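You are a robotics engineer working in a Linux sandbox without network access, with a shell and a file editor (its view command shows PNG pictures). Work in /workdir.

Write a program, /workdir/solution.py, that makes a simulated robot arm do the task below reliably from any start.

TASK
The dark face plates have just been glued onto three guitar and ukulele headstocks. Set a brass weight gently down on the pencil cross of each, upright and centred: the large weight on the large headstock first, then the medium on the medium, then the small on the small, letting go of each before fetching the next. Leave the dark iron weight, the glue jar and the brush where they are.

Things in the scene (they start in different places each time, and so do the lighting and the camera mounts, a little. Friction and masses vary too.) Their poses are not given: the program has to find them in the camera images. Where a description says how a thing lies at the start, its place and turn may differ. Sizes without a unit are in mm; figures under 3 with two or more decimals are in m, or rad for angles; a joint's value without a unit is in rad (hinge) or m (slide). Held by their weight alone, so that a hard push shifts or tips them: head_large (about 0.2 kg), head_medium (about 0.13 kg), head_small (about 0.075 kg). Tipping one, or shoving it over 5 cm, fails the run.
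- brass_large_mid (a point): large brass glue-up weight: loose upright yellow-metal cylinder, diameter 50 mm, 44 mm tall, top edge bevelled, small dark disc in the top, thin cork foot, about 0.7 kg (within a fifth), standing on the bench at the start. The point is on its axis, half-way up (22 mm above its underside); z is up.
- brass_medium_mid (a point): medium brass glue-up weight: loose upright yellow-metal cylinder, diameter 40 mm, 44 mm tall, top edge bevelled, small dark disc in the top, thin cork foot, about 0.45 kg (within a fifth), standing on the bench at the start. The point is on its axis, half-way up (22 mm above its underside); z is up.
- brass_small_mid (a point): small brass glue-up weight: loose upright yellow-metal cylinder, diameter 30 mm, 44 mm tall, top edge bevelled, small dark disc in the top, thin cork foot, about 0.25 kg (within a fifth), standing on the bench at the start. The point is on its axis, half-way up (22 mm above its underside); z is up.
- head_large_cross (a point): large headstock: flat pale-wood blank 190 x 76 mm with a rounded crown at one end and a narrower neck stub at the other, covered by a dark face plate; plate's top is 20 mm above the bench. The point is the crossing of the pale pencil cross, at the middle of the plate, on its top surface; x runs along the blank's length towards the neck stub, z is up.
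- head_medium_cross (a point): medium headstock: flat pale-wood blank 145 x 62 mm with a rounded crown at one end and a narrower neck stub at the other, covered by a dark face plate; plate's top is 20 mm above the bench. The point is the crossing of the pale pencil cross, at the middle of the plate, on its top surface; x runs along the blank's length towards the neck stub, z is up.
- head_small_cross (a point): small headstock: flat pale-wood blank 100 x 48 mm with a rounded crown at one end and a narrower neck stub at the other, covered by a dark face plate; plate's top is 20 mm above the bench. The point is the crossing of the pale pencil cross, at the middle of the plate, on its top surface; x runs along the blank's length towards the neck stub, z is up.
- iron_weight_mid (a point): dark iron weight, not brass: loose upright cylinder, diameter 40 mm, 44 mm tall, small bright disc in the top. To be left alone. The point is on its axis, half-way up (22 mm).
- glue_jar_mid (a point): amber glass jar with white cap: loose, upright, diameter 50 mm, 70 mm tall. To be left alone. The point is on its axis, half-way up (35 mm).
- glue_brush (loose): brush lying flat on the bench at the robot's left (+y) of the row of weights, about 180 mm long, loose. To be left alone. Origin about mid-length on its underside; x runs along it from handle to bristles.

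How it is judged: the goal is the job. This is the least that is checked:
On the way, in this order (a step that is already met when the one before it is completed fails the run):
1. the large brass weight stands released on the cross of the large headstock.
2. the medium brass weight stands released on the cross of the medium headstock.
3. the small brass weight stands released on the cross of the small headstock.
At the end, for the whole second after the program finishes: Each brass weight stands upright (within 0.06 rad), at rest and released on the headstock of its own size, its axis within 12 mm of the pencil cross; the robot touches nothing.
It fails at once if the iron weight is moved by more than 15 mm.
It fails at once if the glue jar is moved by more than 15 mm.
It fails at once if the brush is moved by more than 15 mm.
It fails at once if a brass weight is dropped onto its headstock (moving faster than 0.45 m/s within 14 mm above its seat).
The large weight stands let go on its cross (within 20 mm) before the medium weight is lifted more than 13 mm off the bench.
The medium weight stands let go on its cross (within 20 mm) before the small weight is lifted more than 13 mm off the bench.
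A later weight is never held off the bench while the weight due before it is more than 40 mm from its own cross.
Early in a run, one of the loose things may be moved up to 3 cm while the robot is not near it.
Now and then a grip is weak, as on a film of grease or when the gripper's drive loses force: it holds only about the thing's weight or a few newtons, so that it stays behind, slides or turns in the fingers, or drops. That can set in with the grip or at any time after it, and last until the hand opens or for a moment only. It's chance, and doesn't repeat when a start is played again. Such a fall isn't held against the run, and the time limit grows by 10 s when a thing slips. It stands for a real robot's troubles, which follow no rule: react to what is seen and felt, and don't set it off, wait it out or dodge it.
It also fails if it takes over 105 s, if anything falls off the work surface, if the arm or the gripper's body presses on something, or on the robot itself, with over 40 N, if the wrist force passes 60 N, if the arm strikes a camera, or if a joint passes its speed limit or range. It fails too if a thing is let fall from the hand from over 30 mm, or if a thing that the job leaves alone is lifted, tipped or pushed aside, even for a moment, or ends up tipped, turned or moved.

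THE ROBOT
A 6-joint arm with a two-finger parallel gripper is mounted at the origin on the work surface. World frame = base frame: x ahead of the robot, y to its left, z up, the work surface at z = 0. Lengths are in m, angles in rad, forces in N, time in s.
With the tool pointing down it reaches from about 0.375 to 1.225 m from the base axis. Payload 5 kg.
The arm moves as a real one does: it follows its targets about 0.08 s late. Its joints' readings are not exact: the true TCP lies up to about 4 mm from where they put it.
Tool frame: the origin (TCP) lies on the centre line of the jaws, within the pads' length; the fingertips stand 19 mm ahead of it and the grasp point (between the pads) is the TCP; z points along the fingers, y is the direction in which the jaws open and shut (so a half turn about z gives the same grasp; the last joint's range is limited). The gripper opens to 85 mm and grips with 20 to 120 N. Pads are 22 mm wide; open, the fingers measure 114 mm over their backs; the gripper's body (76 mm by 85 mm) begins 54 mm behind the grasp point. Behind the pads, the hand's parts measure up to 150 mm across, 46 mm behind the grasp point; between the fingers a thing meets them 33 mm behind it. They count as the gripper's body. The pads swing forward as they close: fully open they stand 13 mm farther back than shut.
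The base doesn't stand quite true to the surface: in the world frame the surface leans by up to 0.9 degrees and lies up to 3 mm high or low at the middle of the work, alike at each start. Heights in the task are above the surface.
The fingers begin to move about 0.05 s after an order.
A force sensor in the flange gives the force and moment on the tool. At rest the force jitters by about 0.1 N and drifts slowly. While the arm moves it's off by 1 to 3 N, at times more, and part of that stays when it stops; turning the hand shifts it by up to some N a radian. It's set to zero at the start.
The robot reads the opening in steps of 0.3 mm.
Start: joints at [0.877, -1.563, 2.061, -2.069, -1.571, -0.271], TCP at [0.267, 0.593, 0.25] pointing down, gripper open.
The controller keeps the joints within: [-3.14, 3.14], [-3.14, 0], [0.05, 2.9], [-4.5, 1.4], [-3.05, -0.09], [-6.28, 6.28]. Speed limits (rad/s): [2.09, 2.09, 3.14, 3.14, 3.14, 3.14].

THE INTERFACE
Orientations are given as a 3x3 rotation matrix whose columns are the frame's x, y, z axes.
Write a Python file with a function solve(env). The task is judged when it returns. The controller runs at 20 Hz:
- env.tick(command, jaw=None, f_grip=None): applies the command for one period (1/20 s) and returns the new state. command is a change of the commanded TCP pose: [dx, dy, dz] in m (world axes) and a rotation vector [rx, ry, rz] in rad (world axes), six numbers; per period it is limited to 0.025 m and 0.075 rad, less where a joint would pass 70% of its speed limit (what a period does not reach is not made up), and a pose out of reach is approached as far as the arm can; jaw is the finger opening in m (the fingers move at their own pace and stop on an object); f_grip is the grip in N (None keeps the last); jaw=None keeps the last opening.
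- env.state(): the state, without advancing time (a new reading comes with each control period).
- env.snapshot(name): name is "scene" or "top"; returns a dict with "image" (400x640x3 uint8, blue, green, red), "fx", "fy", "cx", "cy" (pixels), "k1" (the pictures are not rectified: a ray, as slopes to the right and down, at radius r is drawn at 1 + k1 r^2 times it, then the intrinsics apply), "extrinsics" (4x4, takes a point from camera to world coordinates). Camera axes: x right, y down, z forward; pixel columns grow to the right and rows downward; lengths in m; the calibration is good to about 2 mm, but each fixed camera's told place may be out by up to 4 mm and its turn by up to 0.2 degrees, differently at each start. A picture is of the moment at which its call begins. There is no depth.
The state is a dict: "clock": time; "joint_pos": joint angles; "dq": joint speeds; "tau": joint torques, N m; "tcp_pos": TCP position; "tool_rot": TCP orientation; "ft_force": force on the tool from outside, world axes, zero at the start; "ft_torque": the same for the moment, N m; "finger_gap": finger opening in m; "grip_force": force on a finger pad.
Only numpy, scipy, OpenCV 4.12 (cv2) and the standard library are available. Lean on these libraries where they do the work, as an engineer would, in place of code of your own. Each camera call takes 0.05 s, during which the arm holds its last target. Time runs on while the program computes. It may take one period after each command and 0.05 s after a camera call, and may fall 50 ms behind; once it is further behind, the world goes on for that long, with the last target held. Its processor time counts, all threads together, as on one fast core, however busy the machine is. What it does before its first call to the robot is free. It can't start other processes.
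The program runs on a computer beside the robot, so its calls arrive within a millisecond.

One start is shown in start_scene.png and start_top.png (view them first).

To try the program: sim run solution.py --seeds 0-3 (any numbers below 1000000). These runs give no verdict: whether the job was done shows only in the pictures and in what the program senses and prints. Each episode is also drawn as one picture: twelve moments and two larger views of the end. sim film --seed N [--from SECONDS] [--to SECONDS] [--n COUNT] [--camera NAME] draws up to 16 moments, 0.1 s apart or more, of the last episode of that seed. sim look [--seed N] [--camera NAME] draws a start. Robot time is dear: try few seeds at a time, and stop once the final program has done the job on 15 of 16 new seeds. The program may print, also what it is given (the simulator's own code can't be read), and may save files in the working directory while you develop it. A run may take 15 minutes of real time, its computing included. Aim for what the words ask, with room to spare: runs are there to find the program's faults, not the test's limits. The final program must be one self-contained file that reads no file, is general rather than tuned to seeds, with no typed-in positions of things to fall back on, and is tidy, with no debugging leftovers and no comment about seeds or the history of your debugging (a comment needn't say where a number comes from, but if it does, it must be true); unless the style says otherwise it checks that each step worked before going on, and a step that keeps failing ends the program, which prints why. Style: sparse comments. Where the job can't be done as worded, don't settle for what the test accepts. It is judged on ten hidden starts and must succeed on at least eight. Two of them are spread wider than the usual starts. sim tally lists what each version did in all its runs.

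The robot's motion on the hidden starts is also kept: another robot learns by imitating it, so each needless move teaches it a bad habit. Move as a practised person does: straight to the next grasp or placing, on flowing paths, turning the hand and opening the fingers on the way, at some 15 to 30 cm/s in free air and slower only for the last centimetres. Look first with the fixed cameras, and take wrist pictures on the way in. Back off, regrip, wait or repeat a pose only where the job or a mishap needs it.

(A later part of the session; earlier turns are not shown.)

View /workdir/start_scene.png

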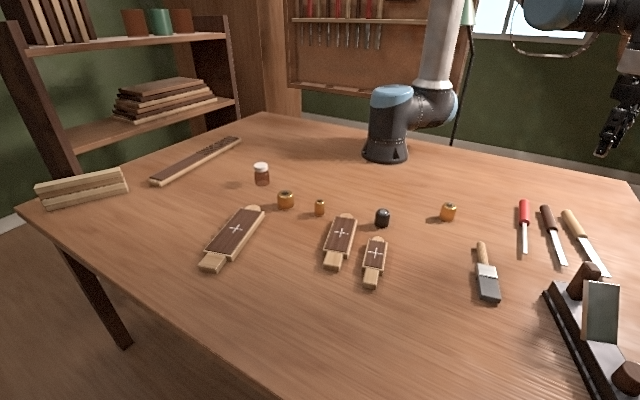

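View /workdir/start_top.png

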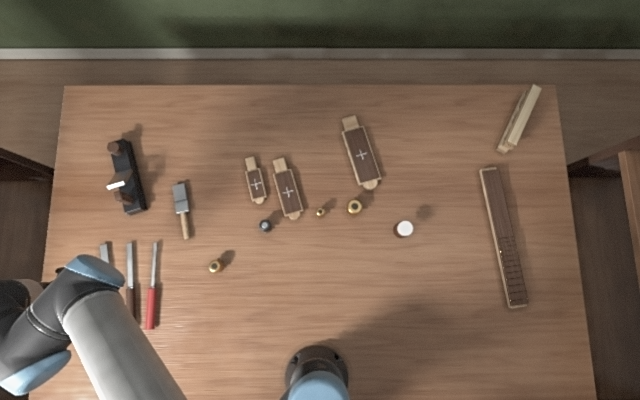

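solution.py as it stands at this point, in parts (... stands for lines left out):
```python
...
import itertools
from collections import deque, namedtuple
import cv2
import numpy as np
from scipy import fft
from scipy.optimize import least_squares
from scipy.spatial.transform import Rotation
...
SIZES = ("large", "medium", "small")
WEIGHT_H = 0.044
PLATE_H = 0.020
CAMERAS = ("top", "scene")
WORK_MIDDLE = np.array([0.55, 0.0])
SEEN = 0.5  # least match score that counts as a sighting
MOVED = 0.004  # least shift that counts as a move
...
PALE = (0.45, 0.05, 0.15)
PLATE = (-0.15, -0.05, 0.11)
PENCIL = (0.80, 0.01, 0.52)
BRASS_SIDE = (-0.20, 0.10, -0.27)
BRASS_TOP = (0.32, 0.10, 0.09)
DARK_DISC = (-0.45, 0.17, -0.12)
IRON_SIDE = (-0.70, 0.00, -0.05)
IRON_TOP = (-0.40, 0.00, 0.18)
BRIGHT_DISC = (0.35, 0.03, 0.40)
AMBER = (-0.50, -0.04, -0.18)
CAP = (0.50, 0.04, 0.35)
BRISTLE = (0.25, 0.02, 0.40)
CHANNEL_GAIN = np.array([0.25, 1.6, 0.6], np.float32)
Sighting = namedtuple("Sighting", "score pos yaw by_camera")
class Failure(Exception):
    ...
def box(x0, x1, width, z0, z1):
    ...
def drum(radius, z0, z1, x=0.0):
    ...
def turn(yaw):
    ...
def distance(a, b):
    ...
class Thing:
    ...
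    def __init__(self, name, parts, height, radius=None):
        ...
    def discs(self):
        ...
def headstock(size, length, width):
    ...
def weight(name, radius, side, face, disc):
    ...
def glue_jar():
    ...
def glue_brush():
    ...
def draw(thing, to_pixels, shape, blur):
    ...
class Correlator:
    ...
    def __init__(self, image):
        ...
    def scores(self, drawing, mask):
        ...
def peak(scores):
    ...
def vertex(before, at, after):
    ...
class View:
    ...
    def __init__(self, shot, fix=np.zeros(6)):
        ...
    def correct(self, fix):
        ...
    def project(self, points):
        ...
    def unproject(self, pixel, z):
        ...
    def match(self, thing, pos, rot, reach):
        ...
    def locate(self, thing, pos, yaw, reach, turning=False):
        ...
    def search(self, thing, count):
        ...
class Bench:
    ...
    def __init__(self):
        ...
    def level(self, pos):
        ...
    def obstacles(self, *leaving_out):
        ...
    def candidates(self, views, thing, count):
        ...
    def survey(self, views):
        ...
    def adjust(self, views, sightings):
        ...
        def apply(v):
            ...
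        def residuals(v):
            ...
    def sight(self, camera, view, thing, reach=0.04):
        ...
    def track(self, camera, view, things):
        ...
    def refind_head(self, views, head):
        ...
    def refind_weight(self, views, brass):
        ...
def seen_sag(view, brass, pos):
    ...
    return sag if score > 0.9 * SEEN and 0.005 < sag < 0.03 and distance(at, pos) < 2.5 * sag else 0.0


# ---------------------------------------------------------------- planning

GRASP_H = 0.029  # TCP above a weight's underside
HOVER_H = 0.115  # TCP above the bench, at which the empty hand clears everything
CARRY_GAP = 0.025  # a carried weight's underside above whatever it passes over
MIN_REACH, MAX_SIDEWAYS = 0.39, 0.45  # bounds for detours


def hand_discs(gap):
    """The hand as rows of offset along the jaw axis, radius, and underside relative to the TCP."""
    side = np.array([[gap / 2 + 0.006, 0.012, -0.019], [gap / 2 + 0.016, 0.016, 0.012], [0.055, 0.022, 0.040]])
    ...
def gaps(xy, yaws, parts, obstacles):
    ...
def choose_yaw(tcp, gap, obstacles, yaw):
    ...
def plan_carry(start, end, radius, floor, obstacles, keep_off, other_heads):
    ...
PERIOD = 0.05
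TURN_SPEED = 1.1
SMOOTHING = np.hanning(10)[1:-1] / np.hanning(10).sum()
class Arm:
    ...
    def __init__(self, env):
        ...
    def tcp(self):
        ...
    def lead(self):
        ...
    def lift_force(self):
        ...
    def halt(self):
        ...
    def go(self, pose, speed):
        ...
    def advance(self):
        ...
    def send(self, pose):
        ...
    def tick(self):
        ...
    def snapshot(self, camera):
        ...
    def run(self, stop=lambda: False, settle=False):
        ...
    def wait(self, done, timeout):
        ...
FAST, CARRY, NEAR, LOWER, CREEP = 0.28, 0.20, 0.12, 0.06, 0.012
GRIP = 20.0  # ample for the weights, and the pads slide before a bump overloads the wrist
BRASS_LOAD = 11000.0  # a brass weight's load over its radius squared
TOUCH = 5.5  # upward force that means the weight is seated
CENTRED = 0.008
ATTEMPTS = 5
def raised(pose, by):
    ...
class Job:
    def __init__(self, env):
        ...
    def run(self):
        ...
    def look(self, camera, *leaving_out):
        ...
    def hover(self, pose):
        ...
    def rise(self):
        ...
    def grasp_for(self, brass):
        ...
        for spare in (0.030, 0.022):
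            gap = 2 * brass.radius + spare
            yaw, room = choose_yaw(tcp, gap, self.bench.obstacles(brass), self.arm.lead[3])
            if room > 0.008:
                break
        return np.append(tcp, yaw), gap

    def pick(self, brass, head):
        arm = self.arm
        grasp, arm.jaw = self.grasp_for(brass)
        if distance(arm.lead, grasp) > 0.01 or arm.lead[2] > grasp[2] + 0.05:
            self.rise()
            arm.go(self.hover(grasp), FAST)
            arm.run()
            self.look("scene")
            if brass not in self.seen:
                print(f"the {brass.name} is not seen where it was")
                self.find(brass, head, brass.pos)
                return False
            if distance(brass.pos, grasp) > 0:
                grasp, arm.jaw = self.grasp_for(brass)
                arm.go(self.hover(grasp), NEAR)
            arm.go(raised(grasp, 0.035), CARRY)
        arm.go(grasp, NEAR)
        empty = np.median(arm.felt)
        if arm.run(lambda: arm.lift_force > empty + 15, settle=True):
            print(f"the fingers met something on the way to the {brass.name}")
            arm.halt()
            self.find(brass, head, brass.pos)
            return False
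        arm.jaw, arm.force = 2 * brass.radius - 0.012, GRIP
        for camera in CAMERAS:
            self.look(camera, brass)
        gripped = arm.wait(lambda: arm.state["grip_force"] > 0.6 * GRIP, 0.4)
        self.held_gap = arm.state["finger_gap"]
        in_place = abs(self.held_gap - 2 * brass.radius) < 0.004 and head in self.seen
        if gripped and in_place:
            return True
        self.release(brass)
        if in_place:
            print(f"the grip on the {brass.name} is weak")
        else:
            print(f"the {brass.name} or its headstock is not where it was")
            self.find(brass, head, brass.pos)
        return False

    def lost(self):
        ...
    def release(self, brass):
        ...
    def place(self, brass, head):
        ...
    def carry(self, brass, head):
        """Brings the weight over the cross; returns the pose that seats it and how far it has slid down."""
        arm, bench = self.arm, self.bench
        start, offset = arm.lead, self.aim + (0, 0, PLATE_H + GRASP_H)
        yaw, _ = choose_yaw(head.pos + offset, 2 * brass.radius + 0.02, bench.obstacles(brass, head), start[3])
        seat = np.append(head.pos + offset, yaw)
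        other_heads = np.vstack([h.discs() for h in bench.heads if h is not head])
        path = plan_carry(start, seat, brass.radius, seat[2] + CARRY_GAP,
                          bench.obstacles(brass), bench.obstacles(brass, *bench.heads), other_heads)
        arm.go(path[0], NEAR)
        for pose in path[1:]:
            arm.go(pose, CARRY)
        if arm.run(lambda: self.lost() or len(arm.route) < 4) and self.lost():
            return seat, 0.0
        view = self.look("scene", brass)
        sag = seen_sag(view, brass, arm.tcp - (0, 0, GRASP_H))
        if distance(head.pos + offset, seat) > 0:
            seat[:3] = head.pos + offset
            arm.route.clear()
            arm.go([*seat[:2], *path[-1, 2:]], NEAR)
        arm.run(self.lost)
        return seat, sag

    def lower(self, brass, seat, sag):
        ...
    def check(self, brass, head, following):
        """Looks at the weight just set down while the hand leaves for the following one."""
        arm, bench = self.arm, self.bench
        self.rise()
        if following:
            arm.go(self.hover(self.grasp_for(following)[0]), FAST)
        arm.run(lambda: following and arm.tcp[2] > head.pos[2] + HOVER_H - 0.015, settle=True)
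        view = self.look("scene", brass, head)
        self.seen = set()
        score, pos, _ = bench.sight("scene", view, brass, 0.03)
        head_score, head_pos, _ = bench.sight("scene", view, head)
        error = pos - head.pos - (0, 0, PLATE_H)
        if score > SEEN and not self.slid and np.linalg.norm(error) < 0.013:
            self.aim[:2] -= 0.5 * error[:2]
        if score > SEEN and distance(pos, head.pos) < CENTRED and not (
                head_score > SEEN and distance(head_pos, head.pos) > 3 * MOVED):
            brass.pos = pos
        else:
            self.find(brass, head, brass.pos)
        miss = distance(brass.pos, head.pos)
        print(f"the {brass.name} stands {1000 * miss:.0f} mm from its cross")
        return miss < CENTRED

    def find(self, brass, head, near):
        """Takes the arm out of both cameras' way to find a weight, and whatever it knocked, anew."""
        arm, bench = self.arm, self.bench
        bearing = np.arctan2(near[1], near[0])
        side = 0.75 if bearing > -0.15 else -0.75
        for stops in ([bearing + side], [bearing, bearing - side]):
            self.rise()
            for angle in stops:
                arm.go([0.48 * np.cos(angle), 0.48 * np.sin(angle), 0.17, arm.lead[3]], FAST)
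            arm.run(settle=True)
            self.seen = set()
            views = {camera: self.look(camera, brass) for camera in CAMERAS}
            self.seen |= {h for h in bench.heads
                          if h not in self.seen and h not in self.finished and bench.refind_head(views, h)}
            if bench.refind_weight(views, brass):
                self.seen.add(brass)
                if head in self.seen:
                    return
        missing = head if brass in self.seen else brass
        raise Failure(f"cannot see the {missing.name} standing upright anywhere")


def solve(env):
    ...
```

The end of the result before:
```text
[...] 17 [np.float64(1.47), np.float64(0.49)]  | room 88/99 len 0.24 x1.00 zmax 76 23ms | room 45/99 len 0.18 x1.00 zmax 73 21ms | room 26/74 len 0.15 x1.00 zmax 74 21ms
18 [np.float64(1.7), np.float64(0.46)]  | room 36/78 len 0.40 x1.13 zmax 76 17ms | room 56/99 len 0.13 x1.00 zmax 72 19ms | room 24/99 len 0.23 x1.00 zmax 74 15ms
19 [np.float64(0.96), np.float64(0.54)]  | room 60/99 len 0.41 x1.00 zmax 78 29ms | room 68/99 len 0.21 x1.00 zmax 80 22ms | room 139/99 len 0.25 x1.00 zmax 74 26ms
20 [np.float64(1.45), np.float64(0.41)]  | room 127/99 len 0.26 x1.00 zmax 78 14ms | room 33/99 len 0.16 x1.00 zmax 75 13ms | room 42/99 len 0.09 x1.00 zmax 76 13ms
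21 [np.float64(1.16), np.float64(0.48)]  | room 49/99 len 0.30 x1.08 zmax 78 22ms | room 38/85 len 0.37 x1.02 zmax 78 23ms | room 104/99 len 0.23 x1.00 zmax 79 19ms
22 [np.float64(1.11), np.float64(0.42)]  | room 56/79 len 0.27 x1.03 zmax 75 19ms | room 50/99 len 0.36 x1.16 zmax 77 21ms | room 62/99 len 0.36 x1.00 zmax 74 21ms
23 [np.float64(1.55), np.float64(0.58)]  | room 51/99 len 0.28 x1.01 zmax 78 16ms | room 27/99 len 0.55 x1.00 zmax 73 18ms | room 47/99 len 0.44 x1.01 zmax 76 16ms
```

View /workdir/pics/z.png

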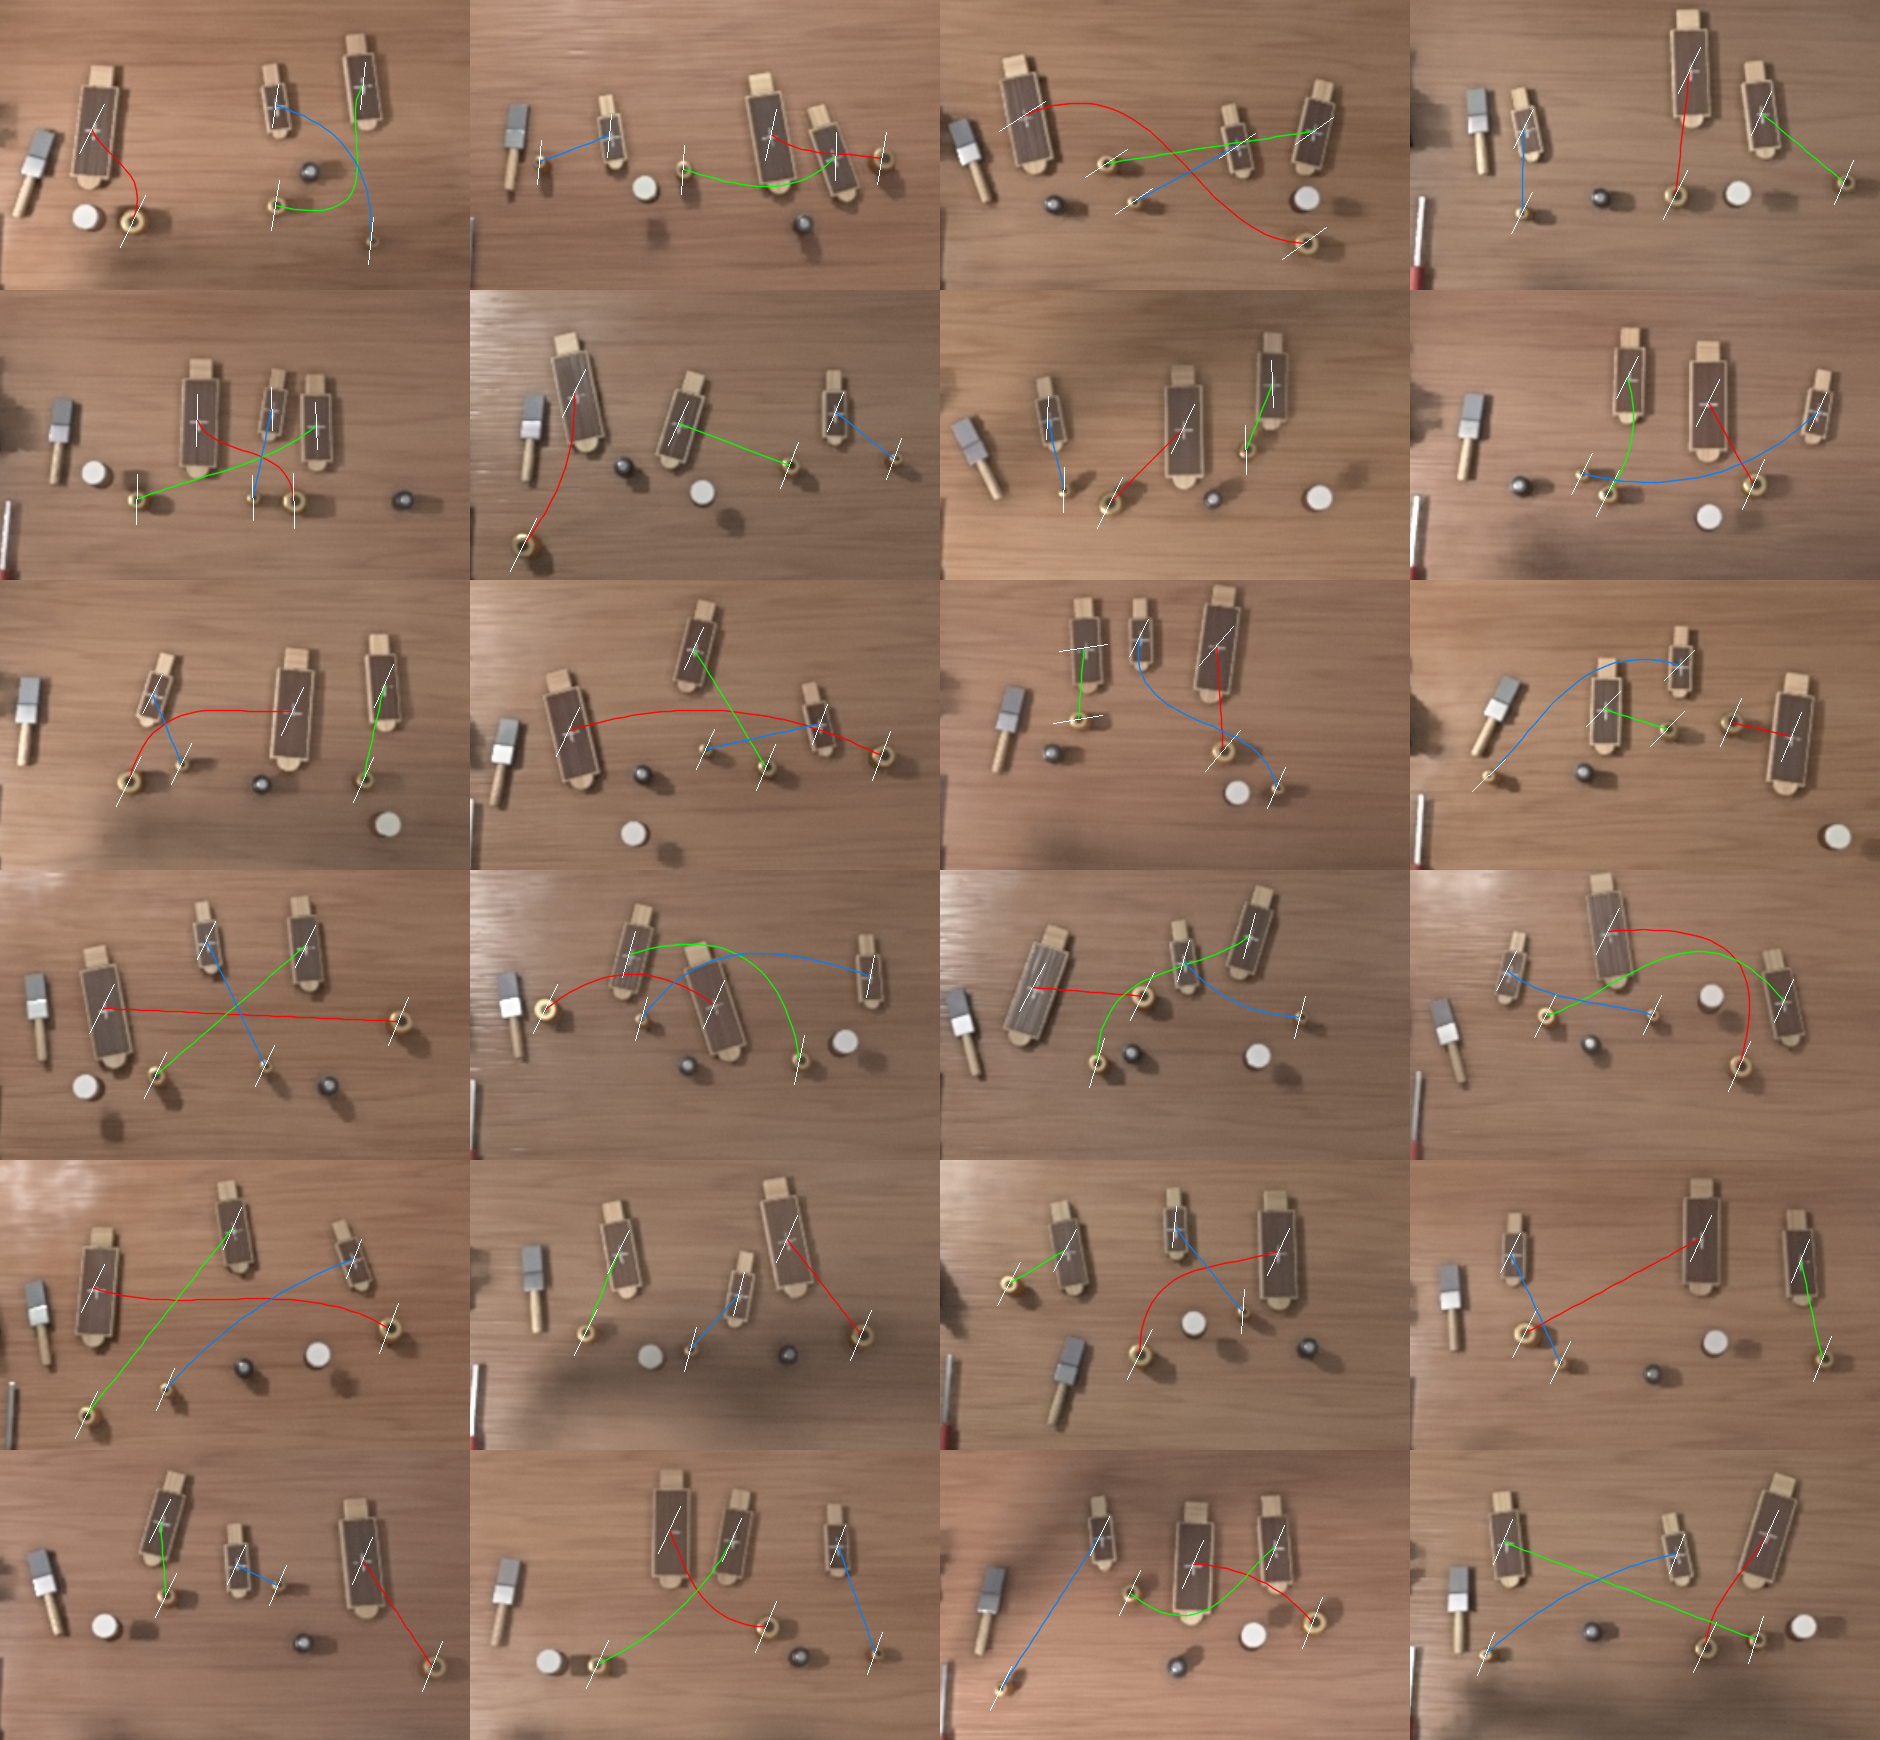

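```bash
cd /workdir; python3 - <<'E'
s=open('mot.py').read()
s=s.replace("CARRY_GAP = 0.025","CARRY_GAP = 0.028")
s=s.replace('''            if distance(brass.pos, grasp) > 0:
                grasp, arm.jaw = self.grasp_for(brass)
                arm.go(self.hover(grasp), NEAR)
''','''            grasp, arm.jaw = self.grasp_for(brass)
            arm.go(self.hover(grasp), NEAR)
''')
s=s.replace('''    def pick(self, brass, head):
        arm = self.arm
        grasp, arm.jaw = self.grasp_for(brass)
        if distance(arm.lead, grasp) > 0.01 or arm.lead[2] > grasp[2] + 0.05:
''','''    def pick(self, brass, head):
        """True once the weight is gripped and its headstock's place is confirmed."""
        arm = self.arm
        grasp, arm.jaw = self.grasp_for(brass)
        just_above = distance(arm.lead, grasp) < 0.01 and arm.lead[2] < grasp[2] + 0.05
        if not just_above:
''')
s=s.replace('''        if arm.run(lambda: self.lost() or len(arm.route) < 4) and self.lost():
''','''        arm.run(lambda: self.lost() or len(arm.route) < min(4, len(path) - 1))
        if self.lost():
''')
s=s.replace('''        if score > SEEN and distance(pos, head.pos) < CENTRED and not (
                head_score > SEEN and distance(head_pos, head.pos) > 3 * MOVED):
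''','''        head_shifted = head_score > SEEN and distance(head_pos, head.pos) > 3 * MOVED
        if score > SEEN and distance(pos, head.pos) < CENTRED and not head_shifted:
''')
s=s.replace('''        missing = head if brass in self.seen else brass
        raise Failure(f"cannot see the {missing.name} standing upright anywhere")''','''        if brass in self.seen:
            raise Failure(f"cannot find the {head.name} any more")
        raise Failure(f"the {brass.name} is not standing anywhere in sight; it may have toppled")''')
open('mot.py','w').write(s)
E
cat vis.py mot.py > solution.py; python3 -m pyflakes solution.py 2>&1 | head; awk 'length>120' solution.py; cat solution.py
```

```text
"""Sets three brass weights on the pencil crosses of their headstocks, largest first."""
import itertools
from collections import deque, namedtuple

import cv2
import numpy as np
from scipy import fft
from scipy.optimize import least_squares
from scipy.spatial.transform import Rotation

cv2.setNumThreads(1)

SIZES = ("large", "medium", "small")
WEIGHT_H = 0.044
PLATE_H = 0.020
CAMERAS = ("top", "scene")
WORK_MIDDLE = np.array([0.55, 0.0])
SEEN = 0.5  # least match score that counts as a sighting
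MOVED = 0.004  # least shift that counts as a move

# Looks relative to the bench, in log colour: (lightness, yellowness, greyness).
PALE = (0.45, 0.05, 0.15)
PLATE = (-0.15, -0.05, 0.11)
PENCIL = (0.80, 0.01, 0.52)
BRASS_SIDE = (-0.20, 0.10, -0.27)
BRASS_TOP = (0.32, 0.10, 0.09)
DARK_DISC = (-0.45, 0.17, -0.12)
IRON_SIDE = (-0.70, 0.00, -0.05)
IRON_TOP = (-0.40, 0.00, 0.18)
BRIGHT_DISC = (0.35, 0.03, 0.40)
AMBER = (-0.50, -0.04, -0.18)
CAP = (0.50, 0.04, 0.35)
BRISTLE = (0.25, 0.02, 0.40)
CHANNEL_GAIN = np.array([0.25, 1.6, 0.6], np.float32)

Sighting = namedtuple("Sighting", "score pos yaw by_camera")


class Failure(Exception):
    pass


# ---------------------------------------------------------------- the things

def box(x0, x1, width, z0, z1):
    return np.array(list(itertools.product((x0, x1), (-width / 2, width / 2), (z0, z1))))


def drum(radius, z0, z1, x=0.0):
    a = np.linspace(0, 2 * np.pi, 20, endpoint=False)
    return np.vstack([np.c_[x + radius * np.cos(a), radius * np.sin(a), np.full(20, z)] for z in (z0, z1)])


def turn(yaw):
    c, s = np.cos(yaw), np.sin(yaw)
    return np.array([[c, -s, 0], [s, c, 0], [0, 0, 1.0]])


def distance(a, b):
    return float(np.hypot(a[0] - b[0], a[1] - b[1]))


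class Thing:
    """Convex coloured parts, listed in drawing order; pos is the middle of the underside."""

    def __init__(self, name, parts, height, radius=None):
        self.name, self.parts, self.height, self.radius = name, parts, height, radius
        self.points = np.vstack([points for points, _ in parts])
        self.pos, self.yaw = None, 0.0
        self.first_seen = {}  # per camera: match score, and that camera's offset from the fused position

    def discs(self):
        """Footprint as rows of x, y, radius, top."""
        top = self.pos[2] + self.height
        if self.radius:
            return np.array([[*self.pos[:2], self.radius, top]])
        rows = []
        for points, _ in self.parts[:3]:
            radius = points[:, 1].max()
            for x in np.linspace(points[:, 0].min() + 0.7 * radius, points[:, 0].max() - 0.7 * radius, 6):
                rows.append([*(self.pos + turn(self.yaw)[:, 0] * x)[:2], radius, top])
        return np.array(rows)


def headstock(size, length, width):
    end, rim, top = length / 2, 0.004, PLATE_H
    return Thing(f"{size} headstock", [
        (drum(0.32 * width, 0, top - 0.003, -end), PALE),
        (box(end, end + 0.045, 0.62 * width, 0, top - 0.003), PALE),
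        (box(-end, end, width, 0, top - 0.002), PALE),
        (box(rim - end, end - rim, width - 2 * rim, top - 0.002, top), PLATE),
        (box(-0.019, 0.019, 0.0025, top, top), PENCIL),
        (box(-0.00125, 0.00125, 0.038, top, top), PENCIL)], top)


def weight(name, radius, side, face, disc):
    top = WEIGHT_H
    body = np.vstack([drum(radius, 0.001, top - 0.005), drum(radius - 0.004, top, top)])
    return Thing(name, [(body, side), (drum(radius - 0.003, top - 0.002, top), face),
                        (drum(0.42 * radius, top, top), disc)], top, radius)


def glue_jar():
    return Thing("glue jar", [(drum(0.025, 0, 0.056), AMBER), (drum(0.025, 0.056, 0.070), CAP)], 0.070, 0.025)


def glue_brush():
    return Thing("brush", [(box(-0.09, 0, 0.018, 0.003, 0.016), PALE), (box(0, 0.09, 0.04, 0, 0.016), BRISTLE)], 0.018)


# ---------------------------------------------------------------- vision

def draw(thing, to_pixels, shape, blur):
    """The thing's expected looks, and a mask of it with a border of bench."""
    fine = 4
    canvas = np.zeros((shape[0] * fine, shape[1] * fine, 4), np.float32)
    for points, looks in thing.parts:
        corners = ((to_pixels(points) + 0.5) * fine - 0.5) * 16
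        cv2.fillConvexPoly(canvas, cv2.convexHull(np.rint(corners).astype(np.int32)), (*looks, 1), shift=4)
    canvas = cv2.GaussianBlur(cv2.resize(canvas, shape[::-1], interpolation=cv2.INTER_AREA), (0, 0), blur)
    mask = cv2.dilate((canvas[..., 3] > 0.2).astype(np.uint8), np.ones((3, 3), np.uint8), iterations=2)
    return canvas[..., :3] * CHANNEL_GAIN, mask


class Correlator:
    """Masked normalised correlation over all channels; much quicker than OpenCV's masked matchTemplate."""

    def __init__(self, image):
        self.shape = image.shape[:2]
        self.size = [fft.next_fast_len(n, True) for n in self.shape]
        planes = np.moveaxis(image - image.mean((0, 1)), 2, 0)
        self.spectra = fft.rfft2(np.vstack([planes, (planes ** 2).sum(0, keepdims=True)]), self.size)

    def scores(self, drawing, mask):
        mask = mask.astype(np.float32)
        area = mask.sum()
        planes = np.moveaxis(drawing, 2, 0) * mask
        planes = planes - planes.sum((1, 2), keepdims=True) / area * mask
        kernels = fft.rfft2(np.vstack([planes, mask[None]]), self.size).conj()
        products = np.vstack([(self.spectra[:3] * kernels[:3]).sum(0, keepdims=True), self.spectra * kernels[3]])
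        rows, columns = np.subtract(self.shape, mask.shape) + 1
        sums = fft.irfft2(products, self.size)[:, :rows, :columns]
        spread = np.maximum(sums[4] - (sums[1:4] ** 2).sum(0) / area, 1e-3 * area)
        return sums[0] / np.sqrt(spread * (planes ** 2).sum())


def peak(scores):
    """Best score and its sub-pixel (column, row); a peak on the border does not count."""
    _, best, _, (c, r) = cv2.minMaxLoc(scores)
    if not (0 < r < scores.shape[0] - 1 and 0 < c < scores.shape[1] - 1):
        return 0.0, np.array([c, r], float)
    return best, np.array([c + vertex(*scores[r, c - 1:c + 2]), r + vertex(*scores[r - 1:r + 2, c])])


def vertex(before, at, after):
    return float(np.clip(0.5 * (after - before) / max(2 * at - before - after, 1e-9), -1, 1))


class View:
    """One picture; fix is a correction (turn, shift) to the camera's told pose."""

    def __init__(self, shot, fix=np.zeros(6)):
        self.shot = shot
        self.focal, self.centre = np.array([shot["fx"], shot["fy"]]), np.array([shot["cx"], shot["cy"]])
        mix = np.array([[0, 1, 0], [-1, 2, -1], [1, 0, -1]], np.float32) * CHANNEL_GAIN[:, None]
        self.looks = cv2.transform(cv2.LUT(shot["image"], np.log(np.arange(256, dtype=np.float32) + 12)), mix)
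        self.correct(fix)

    def correct(self, fix):
        told = np.asarray(self.shot["extrinsics"])
        self.rot = Rotation.from_rotvec(fix[:3]).as_matrix() @ told[:3, :3]
        self.origin = told[:3, 3] + fix[3:]

    def project(self, points):
        q = (points - self.origin) @ self.rot
        slope = q[..., :2] / q[..., 2:]
        return slope * (1 + self.shot["k1"] * (slope ** 2).sum(-1, keepdims=True)) * self.focal + self.centre

    def unproject(self, pixel, z):
        drawn = slope = (pixel - self.centre) / self.focal
        for _ in range(4):
            slope = drawn / (1 + self.shot["k1"] * slope @ slope)
        ray = self.rot @ np.append(slope, 1)
        return self.origin + ray * (z - self.origin[2]) / ray[2]

    def match(self, thing, pos, rot, reach):
        """Slides the thing's drawing up to reach pixels; returns the score and the new position."""
        outline = self.project(thing.points @ rot.T + pos)
        lo, hi = np.floor(outline.min(0)).astype(int) - 3, np.ceil(outline.max(0)).astype(int) + 4
        a, b = np.maximum(lo - reach, 0), np.minimum(hi + reach, self.looks.shape[1::-1])
        if np.any(b - a < hi - lo + 2):
            return 0.0, pos
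        drawing, mask = draw(thing, lambda p: self.project(p @ rot.T + pos) - lo, tuple(hi - lo)[::-1], 0.6)
        score, at = peak(Correlator(self.looks[a[1]:b[1], a[0]:b[0]]).scores(drawing, mask))
        up = np.array([0, 0, thing.height])
        return score, self.unproject(self.project(pos + up) + a + at - lo, pos[2] + thing.height) - up

    def locate(self, thing, pos, yaw, reach, turning=False):
        """Score, position and yaw of the thing's best match near pos."""
        score, pos = self.match(thing, pos, turn(yaw), reach)
        if turning and thing.radius is None:
            for step in (0.08, 0.08, 0.04):
                yaw += step * vertex(*(self.match(thing, pos, turn(yaw + d), 3)[0] for d in (-step, 0, step)))
        if score > 0:
            score, pos = self.match(thing, pos, turn(yaw), 2)
        return score, pos, yaw

    def search(self, thing, count):
        """The likeliest (pos, yaw) of the thing anywhere in front of the robot, from a plan view."""
        cell = 0.004 if thing.radius else 0.007
        x, y = np.meshgrid(np.arange(0.2, 1.02, cell), np.arange(-0.56, 0.56, cell))
        pixels = self.project(np.dstack([x, y, np.full_like(x, thing.height)])).astype(np.float32)
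        plan = Correlator(cv2.remap(cv2.GaussianBlur(self.looks, (0, 0), cell / 0.007), pixels, None, cv2.INTER_LINEAR))
        best, yaws = np.zeros(x.shape), np.zeros(x.shape)
        for yaw in [0.0] if thing.radius else np.arange(-np.pi, np.pi, np.pi / 15):
            rot = turn(yaw)[:2]
            w, h = (np.abs(thing.points @ rot.T).max(0) / cell).astype(int) + 3
            drawing, mask = draw(thing, lambda p: p @ rot.T / cell + (w, h), (2 * h + 1, 2 * w + 1), 0.7)
            scores = np.pad(plan.scores(drawing, mask), ((h, h), (w, w)))
            yaws[scores > best] = yaw
            best = np.maximum(best, scores)
        found = []
        for _ in range(count):
            i = np.unravel_index(best.argmax(), best.shape)
            found.append((np.array([x[i], y[i], 0.0]), yaws[i]))
            best[np.hypot(x - x[i], y - y[i]) < (0.03 if thing.radius else 0.05)] = 0
        return found


class Bench:
    """What is where, kept up to date from the two fixed cameras."""

    def __init__(self):
        self.heads = [headstock(*a) for a in zip(SIZES, (0.190, 0.145, 0.100), (0.076, 0.062, 0.048))]
        self.brass = [weight(f"{size} brass weight", radius, BRASS_SIDE, BRASS_TOP, DARK_DISC)
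                      for size, radius in zip(SIZES, (0.025, 0.020, 0.015))]
        self.iron = weight("iron weight", 0.020, IRON_SIDE, IRON_TOP, BRIGHT_DISC)
        self.jar, self.brush = glue_jar(), glue_brush()
        self.things = self.heads + self.brass + [self.iron, self.jar, self.brush]
        self.fix = {camera: np.zeros(6) for camera in CAMERAS}
        self.plane = np.zeros(3)

    def level(self, pos):
        return self.plane @ (1, pos[0] - WORK_MIDDLE[0], pos[1] - WORK_MIDDLE[1])

    def obstacles(self, *leaving_out):
        return np.vstack([t.discs() for t in self.things if t not in leaving_out])

    def candidates(self, views, thing, count):
        found = []
        for pos, yaw in views["top"].search(thing, count):
            score, pos, yaw = views["top"].locate(thing, pos + (0, 0, self.level(pos)), yaw, 4, turning=True)
            score2, pos2, _ = views["scene"].locate(thing, pos, yaw, 9)
            found.append(Sighting(score + score2, pos, yaw, {"top": (score, pos), "scene": (score2, pos2)}))
        return found

    def survey(self, views):
        """Finds everything, sharing out look-alikes by their best joint match."""
        sightings = {}
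        for group in (self.heads, self.brass, [self.iron], [self.jar], [self.brush]):
            options = itertools.product(*(self.candidates(views, thing, len(group) + 1) for thing in group))
            distinct = [picks for picks in options
                        if all(distance(a.pos, b.pos) > 0.03 for a, b in itertools.combinations(picks, 2))]
            if not distinct:
                raise Failure(f"cannot tell the {group[0].name} from the smaller ones")
            for thing, pick in zip(group, max(distinct, key=lambda picks: sum(p.score for p in picks))):
                if pick.score < 2 * SEEN and pick.by_camera["top"][0] < 1.2 * SEEN:
                    raise Failure(f"cannot find the {thing.name}")
                thing.pos, thing.yaw, sightings[thing] = pick.pos, pick.yaw, pick.by_camera
        self.adjust(views, sightings)
        for thing, (camera, view) in itertools.product(self.things, views.items()):
            score, pos, _ = view.locate(thing, thing.pos, thing.yaw, 5)
            thing.first_seen[camera] = (score, pos - thing.pos) if score > SEEN else (0.75, np.zeros(3))

    def adjust(self, views, sightings):
        """Bundle adjustment of both cameras, the bench's plane and the things, within their tolerances."""
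        things = list(sightings)
        up = np.array([[0, 0, t.height] for t in things])
        pixels, trust = {}, {}
        for camera, view in views.items():
            pixels[camera] = view.project(np.array([sightings[t][camera][1] for t in things]) + up)
            trust[camera] = np.array([[(sightings[t][camera][0] > 0.8 * SEEN) / 0.35] for t in things])
        trust["scene"][[things.index(self.iron), things.index(self.brush)]] *= 0.1  # only roughly modelled
        spread = np.r_[np.tile([0.002] * 3 + [0.0025] * 3, 2), 0.003, 0.012, 0.012]

        def apply(v):
            for (camera, view), fix in zip(views.items(), v[:12].reshape(2, 6)):
                self.fix[camera] = fix
                view.correct(fix)
            self.plane = v[12:15]
            for thing, xy in zip(things, v[15:].reshape(-1, 2)):
                thing.pos = np.append(xy, self.level(xy))

        def residuals(v):
            apply(v)
            tops = np.array([t.pos for t in things]) + up
            errors = np.ravel([(views[c].project(tops) - pixels[c]) * trust[c] for c in views])
            return np.r_[errors / (1 + (errors / 2) ** 2) ** 0.25, v[:15] / spread]

        start = np.r_[np.zeros(15), np.ravel([t.pos[:2] for t in things])]
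        apply(least_squares(residuals, start, x_scale=0.002, ftol=1e-4, max_nfev=12).x)

    def sight(self, camera, view, thing, reach=0.04):
        """Score, position and yaw of the best match within reach of where the thing should be."""
        offset = thing.first_seen[camera][1]
        pixels = int(reach * view.focal[0] / ((thing.pos - view.origin) @ view.rot[:, 2])) + 2
        score, at, yaw = view.locate(thing, thing.pos + offset, thing.yaw, pixels)
        if thing.radius is None and score > 0.8 * SEEN and distance(at - offset, thing.pos) > MOVED:
            score, at, yaw = view.locate(thing, at, yaw, 3, turning=True)
        return score if distance(at - offset, thing.pos) < reach else 0.0, at - offset, yaw

    def track(self, camera, view, things):
        """Follows things that have been shifted; returns those that were seen."""
        seen = set()
        for thing in things:
            score, pos, yaw = self.sight(camera, view, thing)
< truncated lines 317-394 >
...ove start to above end.

    It goes round things rather than over them where it can, so that a weight that slips falls a short way
    and onto nothing that has to be left alone."""
    line = end[:2] - start[:2]
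    length = max(np.linalg.norm(line), 1e-6)
    t = np.linspace(0, 1, max(int(length / 0.015), 4))
    yaws = start[3] + t * (end[3] - start[3])
    across = np.array([-line[1], line[0]]) / length
    parts = np.vstack([[0, radius, -GRASP_H], hand_discs(2 * radius)[[0, 1, 3, 4]]])
    straight = start[:2] + t[:, None] * line
    near = np.linalg.norm(straight[:, None] - obstacles[:, :2], axis=-1).min(0) < 0.25
    obstacles = obstacles[near & (obstacles[:, 3] + CARRY_GAP + GRASP_H > floor + 0.008)]
    options = []
    bows = np.array([0, 0.04, -0.04, 0.09, -0.09, 0.16, -0.16, 0.24, -0.24]) * min(1, length / 0.25)
    for a, b in itertools.product(bows, bows):
        xy = straight + (3 * t * (1 - t) * (a * (1 - t) + b * t))[:, None] * across
        over = gaps(xy, yaws, parts, obstacles) < 0.016
        z = np.where(over, obstacles[:, 3] + CARRY_GAP - parts[:, 2:], floor).max((1, 2), initial=floor)
        steps = np.linalg.norm(np.gradient(xy, axis=0), axis=1)
        risk = sum(price * np.clip(1 - gaps(xy, yaws, parts[:1], discs)[:, 0].min(1) / margin, 0, 1)
                   for discs, price, margin in ((keep_off, 3, 0.045), (other_heads, 1, 0.02)))
        astray = (np.linalg.norm(xy, axis=1) < MIN_REACH) | (np.abs(xy[:, 1]) > MAX_SIDEWAYS)
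        cost = steps @ (1 + risk + 20 * astray) + 4 * (z.max() - floor) + 0.1 * abs(a - b)
        options.append((cost, xy, z, np.cumsum(steps)))
    _, xy, z, along = min(options, key=lambda option: option[0])
    slope = 0.6 * np.maximum(np.abs(along[:, None] - along) - 0.025, 0)
    z = (z - slope).max(1)
    z = np.minimum(np.maximum.accumulate(z), np.maximum.accumulate(z[::-1])[::-1])
    return np.c_[xy, z, yaws]


# ---------------------------------------------------------------- motion

PERIOD = 0.05
TURN_SPEED = 1.1
SMOOTHING = np.hanning(10)[1:-1] / np.hanning(10).sum()


class Arm:
    """A lead pose (x, y, z, jaw direction) runs through waypoints; the arm follows its moving average."""

    def __init__(self, env):
        self.env, self.state = env, env.state()
        rot = np.asarray(self.state["tool_rot"])
        self.sent = np.append(self.state["tcp_pos"], np.arctan2(rot[1, 1], rot[0, 1]))
        self.jaw = self.force = None
        self.route = deque()
        self.felt = deque(maxlen=7)
        self.speed = 0.0
        self.trail = deque([self.sent] * len(SMOOTHING), maxlen=len(SMOOTHING))

    @property
    def tcp(self):
        return np.asarray(self.state["tcp_pos"])

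    @property
    def lead(self):
        return self.trail[-1]

    @property
    def lift_force(self):
        return self.state["ft_force"][2]

    def halt(self):
        """Stops at once, taking back the downward travel that the arm has not made yet."""
        self.route.clear()
        self.trail.extend([np.r_[self.sent[:2], max(self.tcp[2], self.sent[2]), self.sent[3]]] * len(SMOOTHING))

    def go(self, pose, speed):
        self.route.append((np.array(pose), speed))

    def advance(self):
        pose, time = self.lead, PERIOD
        while self.route and time > 0:
            goal, speed = self.route[0]
            needed = max(np.linalg.norm(goal[:3] - pose[:3]) / speed, abs(goal[3] - pose[3]) / TURN_SPEED)
            pose = goal if needed <= time else pose + (goal - pose) * time / needed
            if needed <= time:
                self.route.popleft()
            time -= needed
        self.trail.append(pose)
        return SMOOTHING @ np.array(self.trail)

    def send(self, pose):
        step = pose - self.sent
        swing = (pose[0] * step[1] - pose[1] * step[0]) / (pose[:2] @ pose[:2])
        # Stay inside the controller's limits, since it would not make up what it cuts off.
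        step /= max(1, np.linalg.norm(step[:3]) / 0.0245, abs(step[3]) / 0.074,
                    abs(swing) / 0.068, abs(step[3] - swing) / 0.1)
        self.sent = self.sent + step
        self.state = self.env.tick([*step[:3], 0, 0, step[3]], self.jaw, self.force)
        self.felt.append(self.lift_force)
        self.speed = np.linalg.norm(step[:3]) / PERIOD

    def tick(self):
        self.send(self.advance())

    def snapshot(self, camera):
        """A picture on the move: the period for which the arm is held is shared out before and after it."""
        self.send((self.advance() + self.advance()) / 2)
        return self.env.snapshot(camera)

    def run(self, stop=lambda: False, settle=False):
        """Runs the route, and with settle on to a standstill; returns True if stop cut it short."""
        while self.route or (settle and np.abs(self.sent - self.lead).max() > 1e-4):
            self.tick()
            if stop():
                return True
        return False

    def wait(self, done, timeout):
        for _ in range(round(timeout / PERIOD)):
            self.tick()
            if done():
                return True
        return False


# ---------------------------------------------------------------- the job

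FAST, CARRY, NEAR, LOWER, CREEP = 0.28, 0.20, 0.12, 0.06, 0.012
GRIP = 20.0  # ample for the weights, and the pads slide before a bump overloads the wrist
BRASS_LOAD = 11000.0  # a brass weight's load over its radius squared
TOUCH = 5.5  # upward force that means the weight is seated
CENTRED = 0.008
ATTEMPTS = 5


def raised(pose, by):
    return pose + (0, 0, by, 0)


class Job:
    def __init__(self, env):
        self.bench = Bench()
        self.arm = Arm(env)
        self.bench.survey({camera: View(env.snapshot(camera)) for camera in CAMERAS})
        self.finished = []
        self.seen = set()  # things whose place has been confirmed for the coming attempt
        self.aim = np.zeros(3)  # offsets the error seen in earlier placings
        self.held_gap = 0.0
        self.slid = False

    def run(self):
        bench = self.bench
        for brass, head, following in zip(bench.brass, bench.heads, bench.brass[1:] + [None]):
            for _ in range(ATTEMPTS):
                if self.pick(brass, head) and self.place(brass, head) and self.check(brass, head, following):
                    break
            else:
                raise Failure(f"the {brass.name} is not on its cross after {ATTEMPTS} attempts")
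            self.finished += [brass, head]

    def look(self, camera, *leaving_out):
        view = View(self.arm.snapshot(camera), self.bench.fix[camera])
        things = [t for t in self.bench.things if t not in self.finished and t not in leaving_out]
        self.seen |= self.bench.track(camera, view, things)
        return view

    def hover(self, pose):
        return np.array([pose[0], pose[1], self.bench.level(pose) + HOVER_H, pose[3]])

    def rise(self):
        arm = self.arm
        arm.route.clear()
        if arm.lead[2] < self.hover(arm.lead)[2] - 0.005:
            arm.go(self.hover(arm.lead), CARRY)

    def grasp_for(self, brass):
        """Grasp pose and jaw opening; the opening is less where neighbours stand close."""
        tcp = brass.pos + (0, 0, GRASP_H)
        for spare in (0.030, 0.022):
            gap = 2 * brass.radius + spare
            yaw, room = choose_yaw(tcp, gap, self.bench.obstacles(brass), self.arm.lead[3])
            if room > 0.008:
                break
        return np.append(tcp, yaw), gap

    def pick(self, brass, head):
        """True once the weight is gripped and its headstock's place is confirmed."""
        arm = self.arm
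        grasp, arm.jaw = self.grasp_for(brass)
        just_above = distance(arm.lead, grasp) < 0.01 and arm.lead[2] < grasp[2] + 0.05
        if not just_above:
            self.rise()
            arm.go(self.hover(grasp), FAST)
            arm.run()
            self.look("scene")
            if brass not in self.seen:
                print(f"the {brass.name} is not seen where it was")
                self.find(brass, head, brass.pos)
                return False
            grasp, arm.jaw = self.grasp_for(brass)
            arm.go(self.hover(grasp), NEAR)
            arm.go(raised(grasp, 0.035), CARRY)
        arm.go(grasp, NEAR)
        empty = np.median(arm.felt)
        if arm.run(lambda: arm.lift_force > empty + 15, settle=True):
            print(f"the fingers met something on the way to the {brass.name}")
            arm.halt()
            self.find(brass, head, brass.pos)
            return False
        arm.jaw, arm.force = 2 * brass.radius - 0.012, GRIP
        for camera in CAMERAS:
            self.look(camera, brass)
        gripped = arm.wait(lambda: arm.state["grip_force"] > 0.6 * GRIP, 0.4)
        self.held_gap = arm.state["finger_gap"]
        in_place = abs(self.held_gap - 2 * brass.radius) < 0.004 and head in self.seen
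        if gripped and in_place:
            return True
        self.release(brass)
        if in_place:
            print(f"the grip on the {brass.name} is weak")
        else:
            print(f"the {brass.name} or its headstock is not where it was")
            self.find(brass, head, brass.pos)
        return False

    def lost(self):
        return self.arm.state["finger_gap"] < self.held_gap - 0.002

    def release(self, brass):
        arm = self.arm
        arm.jaw = 2 * brass.radius + 0.02
        arm.wait(lambda: arm.state["finger_gap"] > arm.jaw - 0.008, 1.0)

    def place(self, brass, head):
        """True once the weight is let go on the plate; after a slip, leaves it located for another attempt."""
        arm = self.arm
        seat, sag = self.carry(brass, head)
        if not self.lost():
            self.lower(brass, seat, sag)
        if not self.lost():
            self.slid = sag > 0 or abs(arm.tcp[2] - seat[2]) > 0.005
            self.release(brass)
            brass.pos = head.pos + (0, 0, PLATE_H)
            return True
        if distance(arm.sent, brass.pos) < 0.008 and arm.tcp[2] < brass.pos[2] + GRASP_H + 0.036:
            print(f"the {brass.name} stayed behind")
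            arm.halt()
            arm.go([*brass.pos[:2], *arm.lead[2:]], NEAR)
            self.release(brass)
            return False
        print(f"the {brass.name} slipped out")
        self.slid = True
        arm.jaw = 2 * brass.radius + 0.02
        self.find(brass, head, arm.tcp)
        return distance(brass.pos, head.pos) < CENTRED

    def carry(self, brass, head):
        """Brings the weight over the cross; returns the pose that seats it and how far it has slid down."""
        arm, bench = self.arm, self.bench
        start, offset = arm.lead, self.aim + (0, 0, PLATE_H + GRASP_H)
        yaw, _ = choose_yaw(head.pos + offset, 2 * brass.radius + 0.02, bench.obstacles(brass, head), start[3])
        seat = np.append(head.pos + offset, yaw)
        other_heads = np.vstack([h.discs() for h in bench.heads if h is not head])
        path = plan_carry(start, seat, brass.radius, seat[2] + CARRY_GAP,
                          bench.obstacles(brass), bench.obstacles(brass, *bench.heads), other_heads)
        arm.go(path[0], NEAR)
        for pose in path[1:]:
            arm.go(pose, CARRY)
        arm.run(lambda: self.lost() or len(arm.route) < min(4, len(path) - 1))
        if self.lost():
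            return seat, 0.0
        view = self.look("scene", brass)
        sag = seen_sag(view, brass, arm.tcp - (0, 0, GRASP_H))
        if distance(head.pos + offset, seat) > 0:
            seat[:3] = head.pos + offset
            arm.route.clear()
            arm.go([*seat[:2], *path[-1, 2:]], NEAR)
        arm.run(self.lost)
        return seat, sag

    def lower(self, brass, seat, sag):
        """Lowers the weight until the plate takes its load."""
        arm = self.arm
        unloaded = np.median(arm.felt) + BRASS_LOAD * brass.radius ** 2
        if arm.lead[2] > seat[2] + CARRY_GAP + sag:
            arm.go(raised(seat, CARRY_GAP + sag), NEAR)
        arm.go(raised(seat, min(0.005 + 1.3 * sag, CARRY_GAP)), LOWER)
        while True:
            arm.go(raised(seat, -0.010), CREEP)
            touched = arm.run(lambda: self.lost() or arm.lift_force > unloaded + TOUCH, settle=True)
            arm.halt()
            if self.lost() or not touched or arm.speed < 2.5 * CREEP:
                return
            # At speed the force reading is not to be trusted, so the touch is confirmed at a creep.
            arm.tick()
            arm.go([*seat[:2], arm.lead[2], seat[3]], LOWER)

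    def check(self, brass, head, following):
        """Looks at the weight just set down while the hand leaves for the following one."""
        arm, bench = self.arm, self.bench
        self.rise()
        if following:
            arm.go(self.hover(self.grasp_for(following)[0]), FAST)
        arm.run(lambda: following and arm.tcp[2] > head.pos[2] + HOVER_H - 0.015, settle=True)
        view = self.look("scene", brass, head)
        self.seen = set()
        score, pos, _ = bench.sight("scene", view, brass, 0.03)
        head_score, head_pos, _ = bench.sight("scene", view, head)
        error = pos - head.pos - (0, 0, PLATE_H)
        if score > SEEN and not self.slid and np.linalg.norm(error) < 0.013:
            self.aim[:2] -= 0.5 * error[:2]
        head_shifted = head_score > SEEN and distance(head_pos, head.pos) > 3 * MOVED
        if score > SEEN and distance(pos, head.pos) < CENTRED and not head_shifted:
            brass.pos = pos
        else:
            self.find(brass, head, brass.pos)
        miss = distance(brass.pos, head.pos)
        print(f"the {brass.name} stands {1000 * miss:.0f} mm from its cross")
        return miss < CENTRED

    def find(self, brass, head, near):
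        """Takes the arm out of both cameras' way to find a weight, and whatever it knocked, anew."""
        arm, bench = self.arm, self.bench
        bearing = np.arctan2(near[1], near[0])
        side = 0.75 if bearing > -0.15 else -0.75
        for stops in ([bearing + side], [bearing, bearing - side]):
            self.rise()
            for angle in stops:
                arm.go([0.48 * np.cos(angle), 0.48 * np.sin(angle), 0.17, arm.lead[3]], FAST)
            arm.run(settle=True)
            self.seen = set()
            views = {camera: self.look(camera, brass) for camera in CAMERAS}
            self.seen |= {h for h in bench.heads
                          if h not in self.seen and h not in self.finished and bench.refind_head(views, h)}
            if bench.refind_weight(views, brass):
                self.seen.add(brass)
                if head in self.seen:
                    return
        if brass in self.seen:
            raise Failure(f"cannot find the {head.name} any more")
        raise Failure(f"the {brass.name} is not standing anywhere in sight; it may have toppled")


def solve(env):
    try:
        Job(env).run()
    except Failure as failure:
        print("stopped:", failure)
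```

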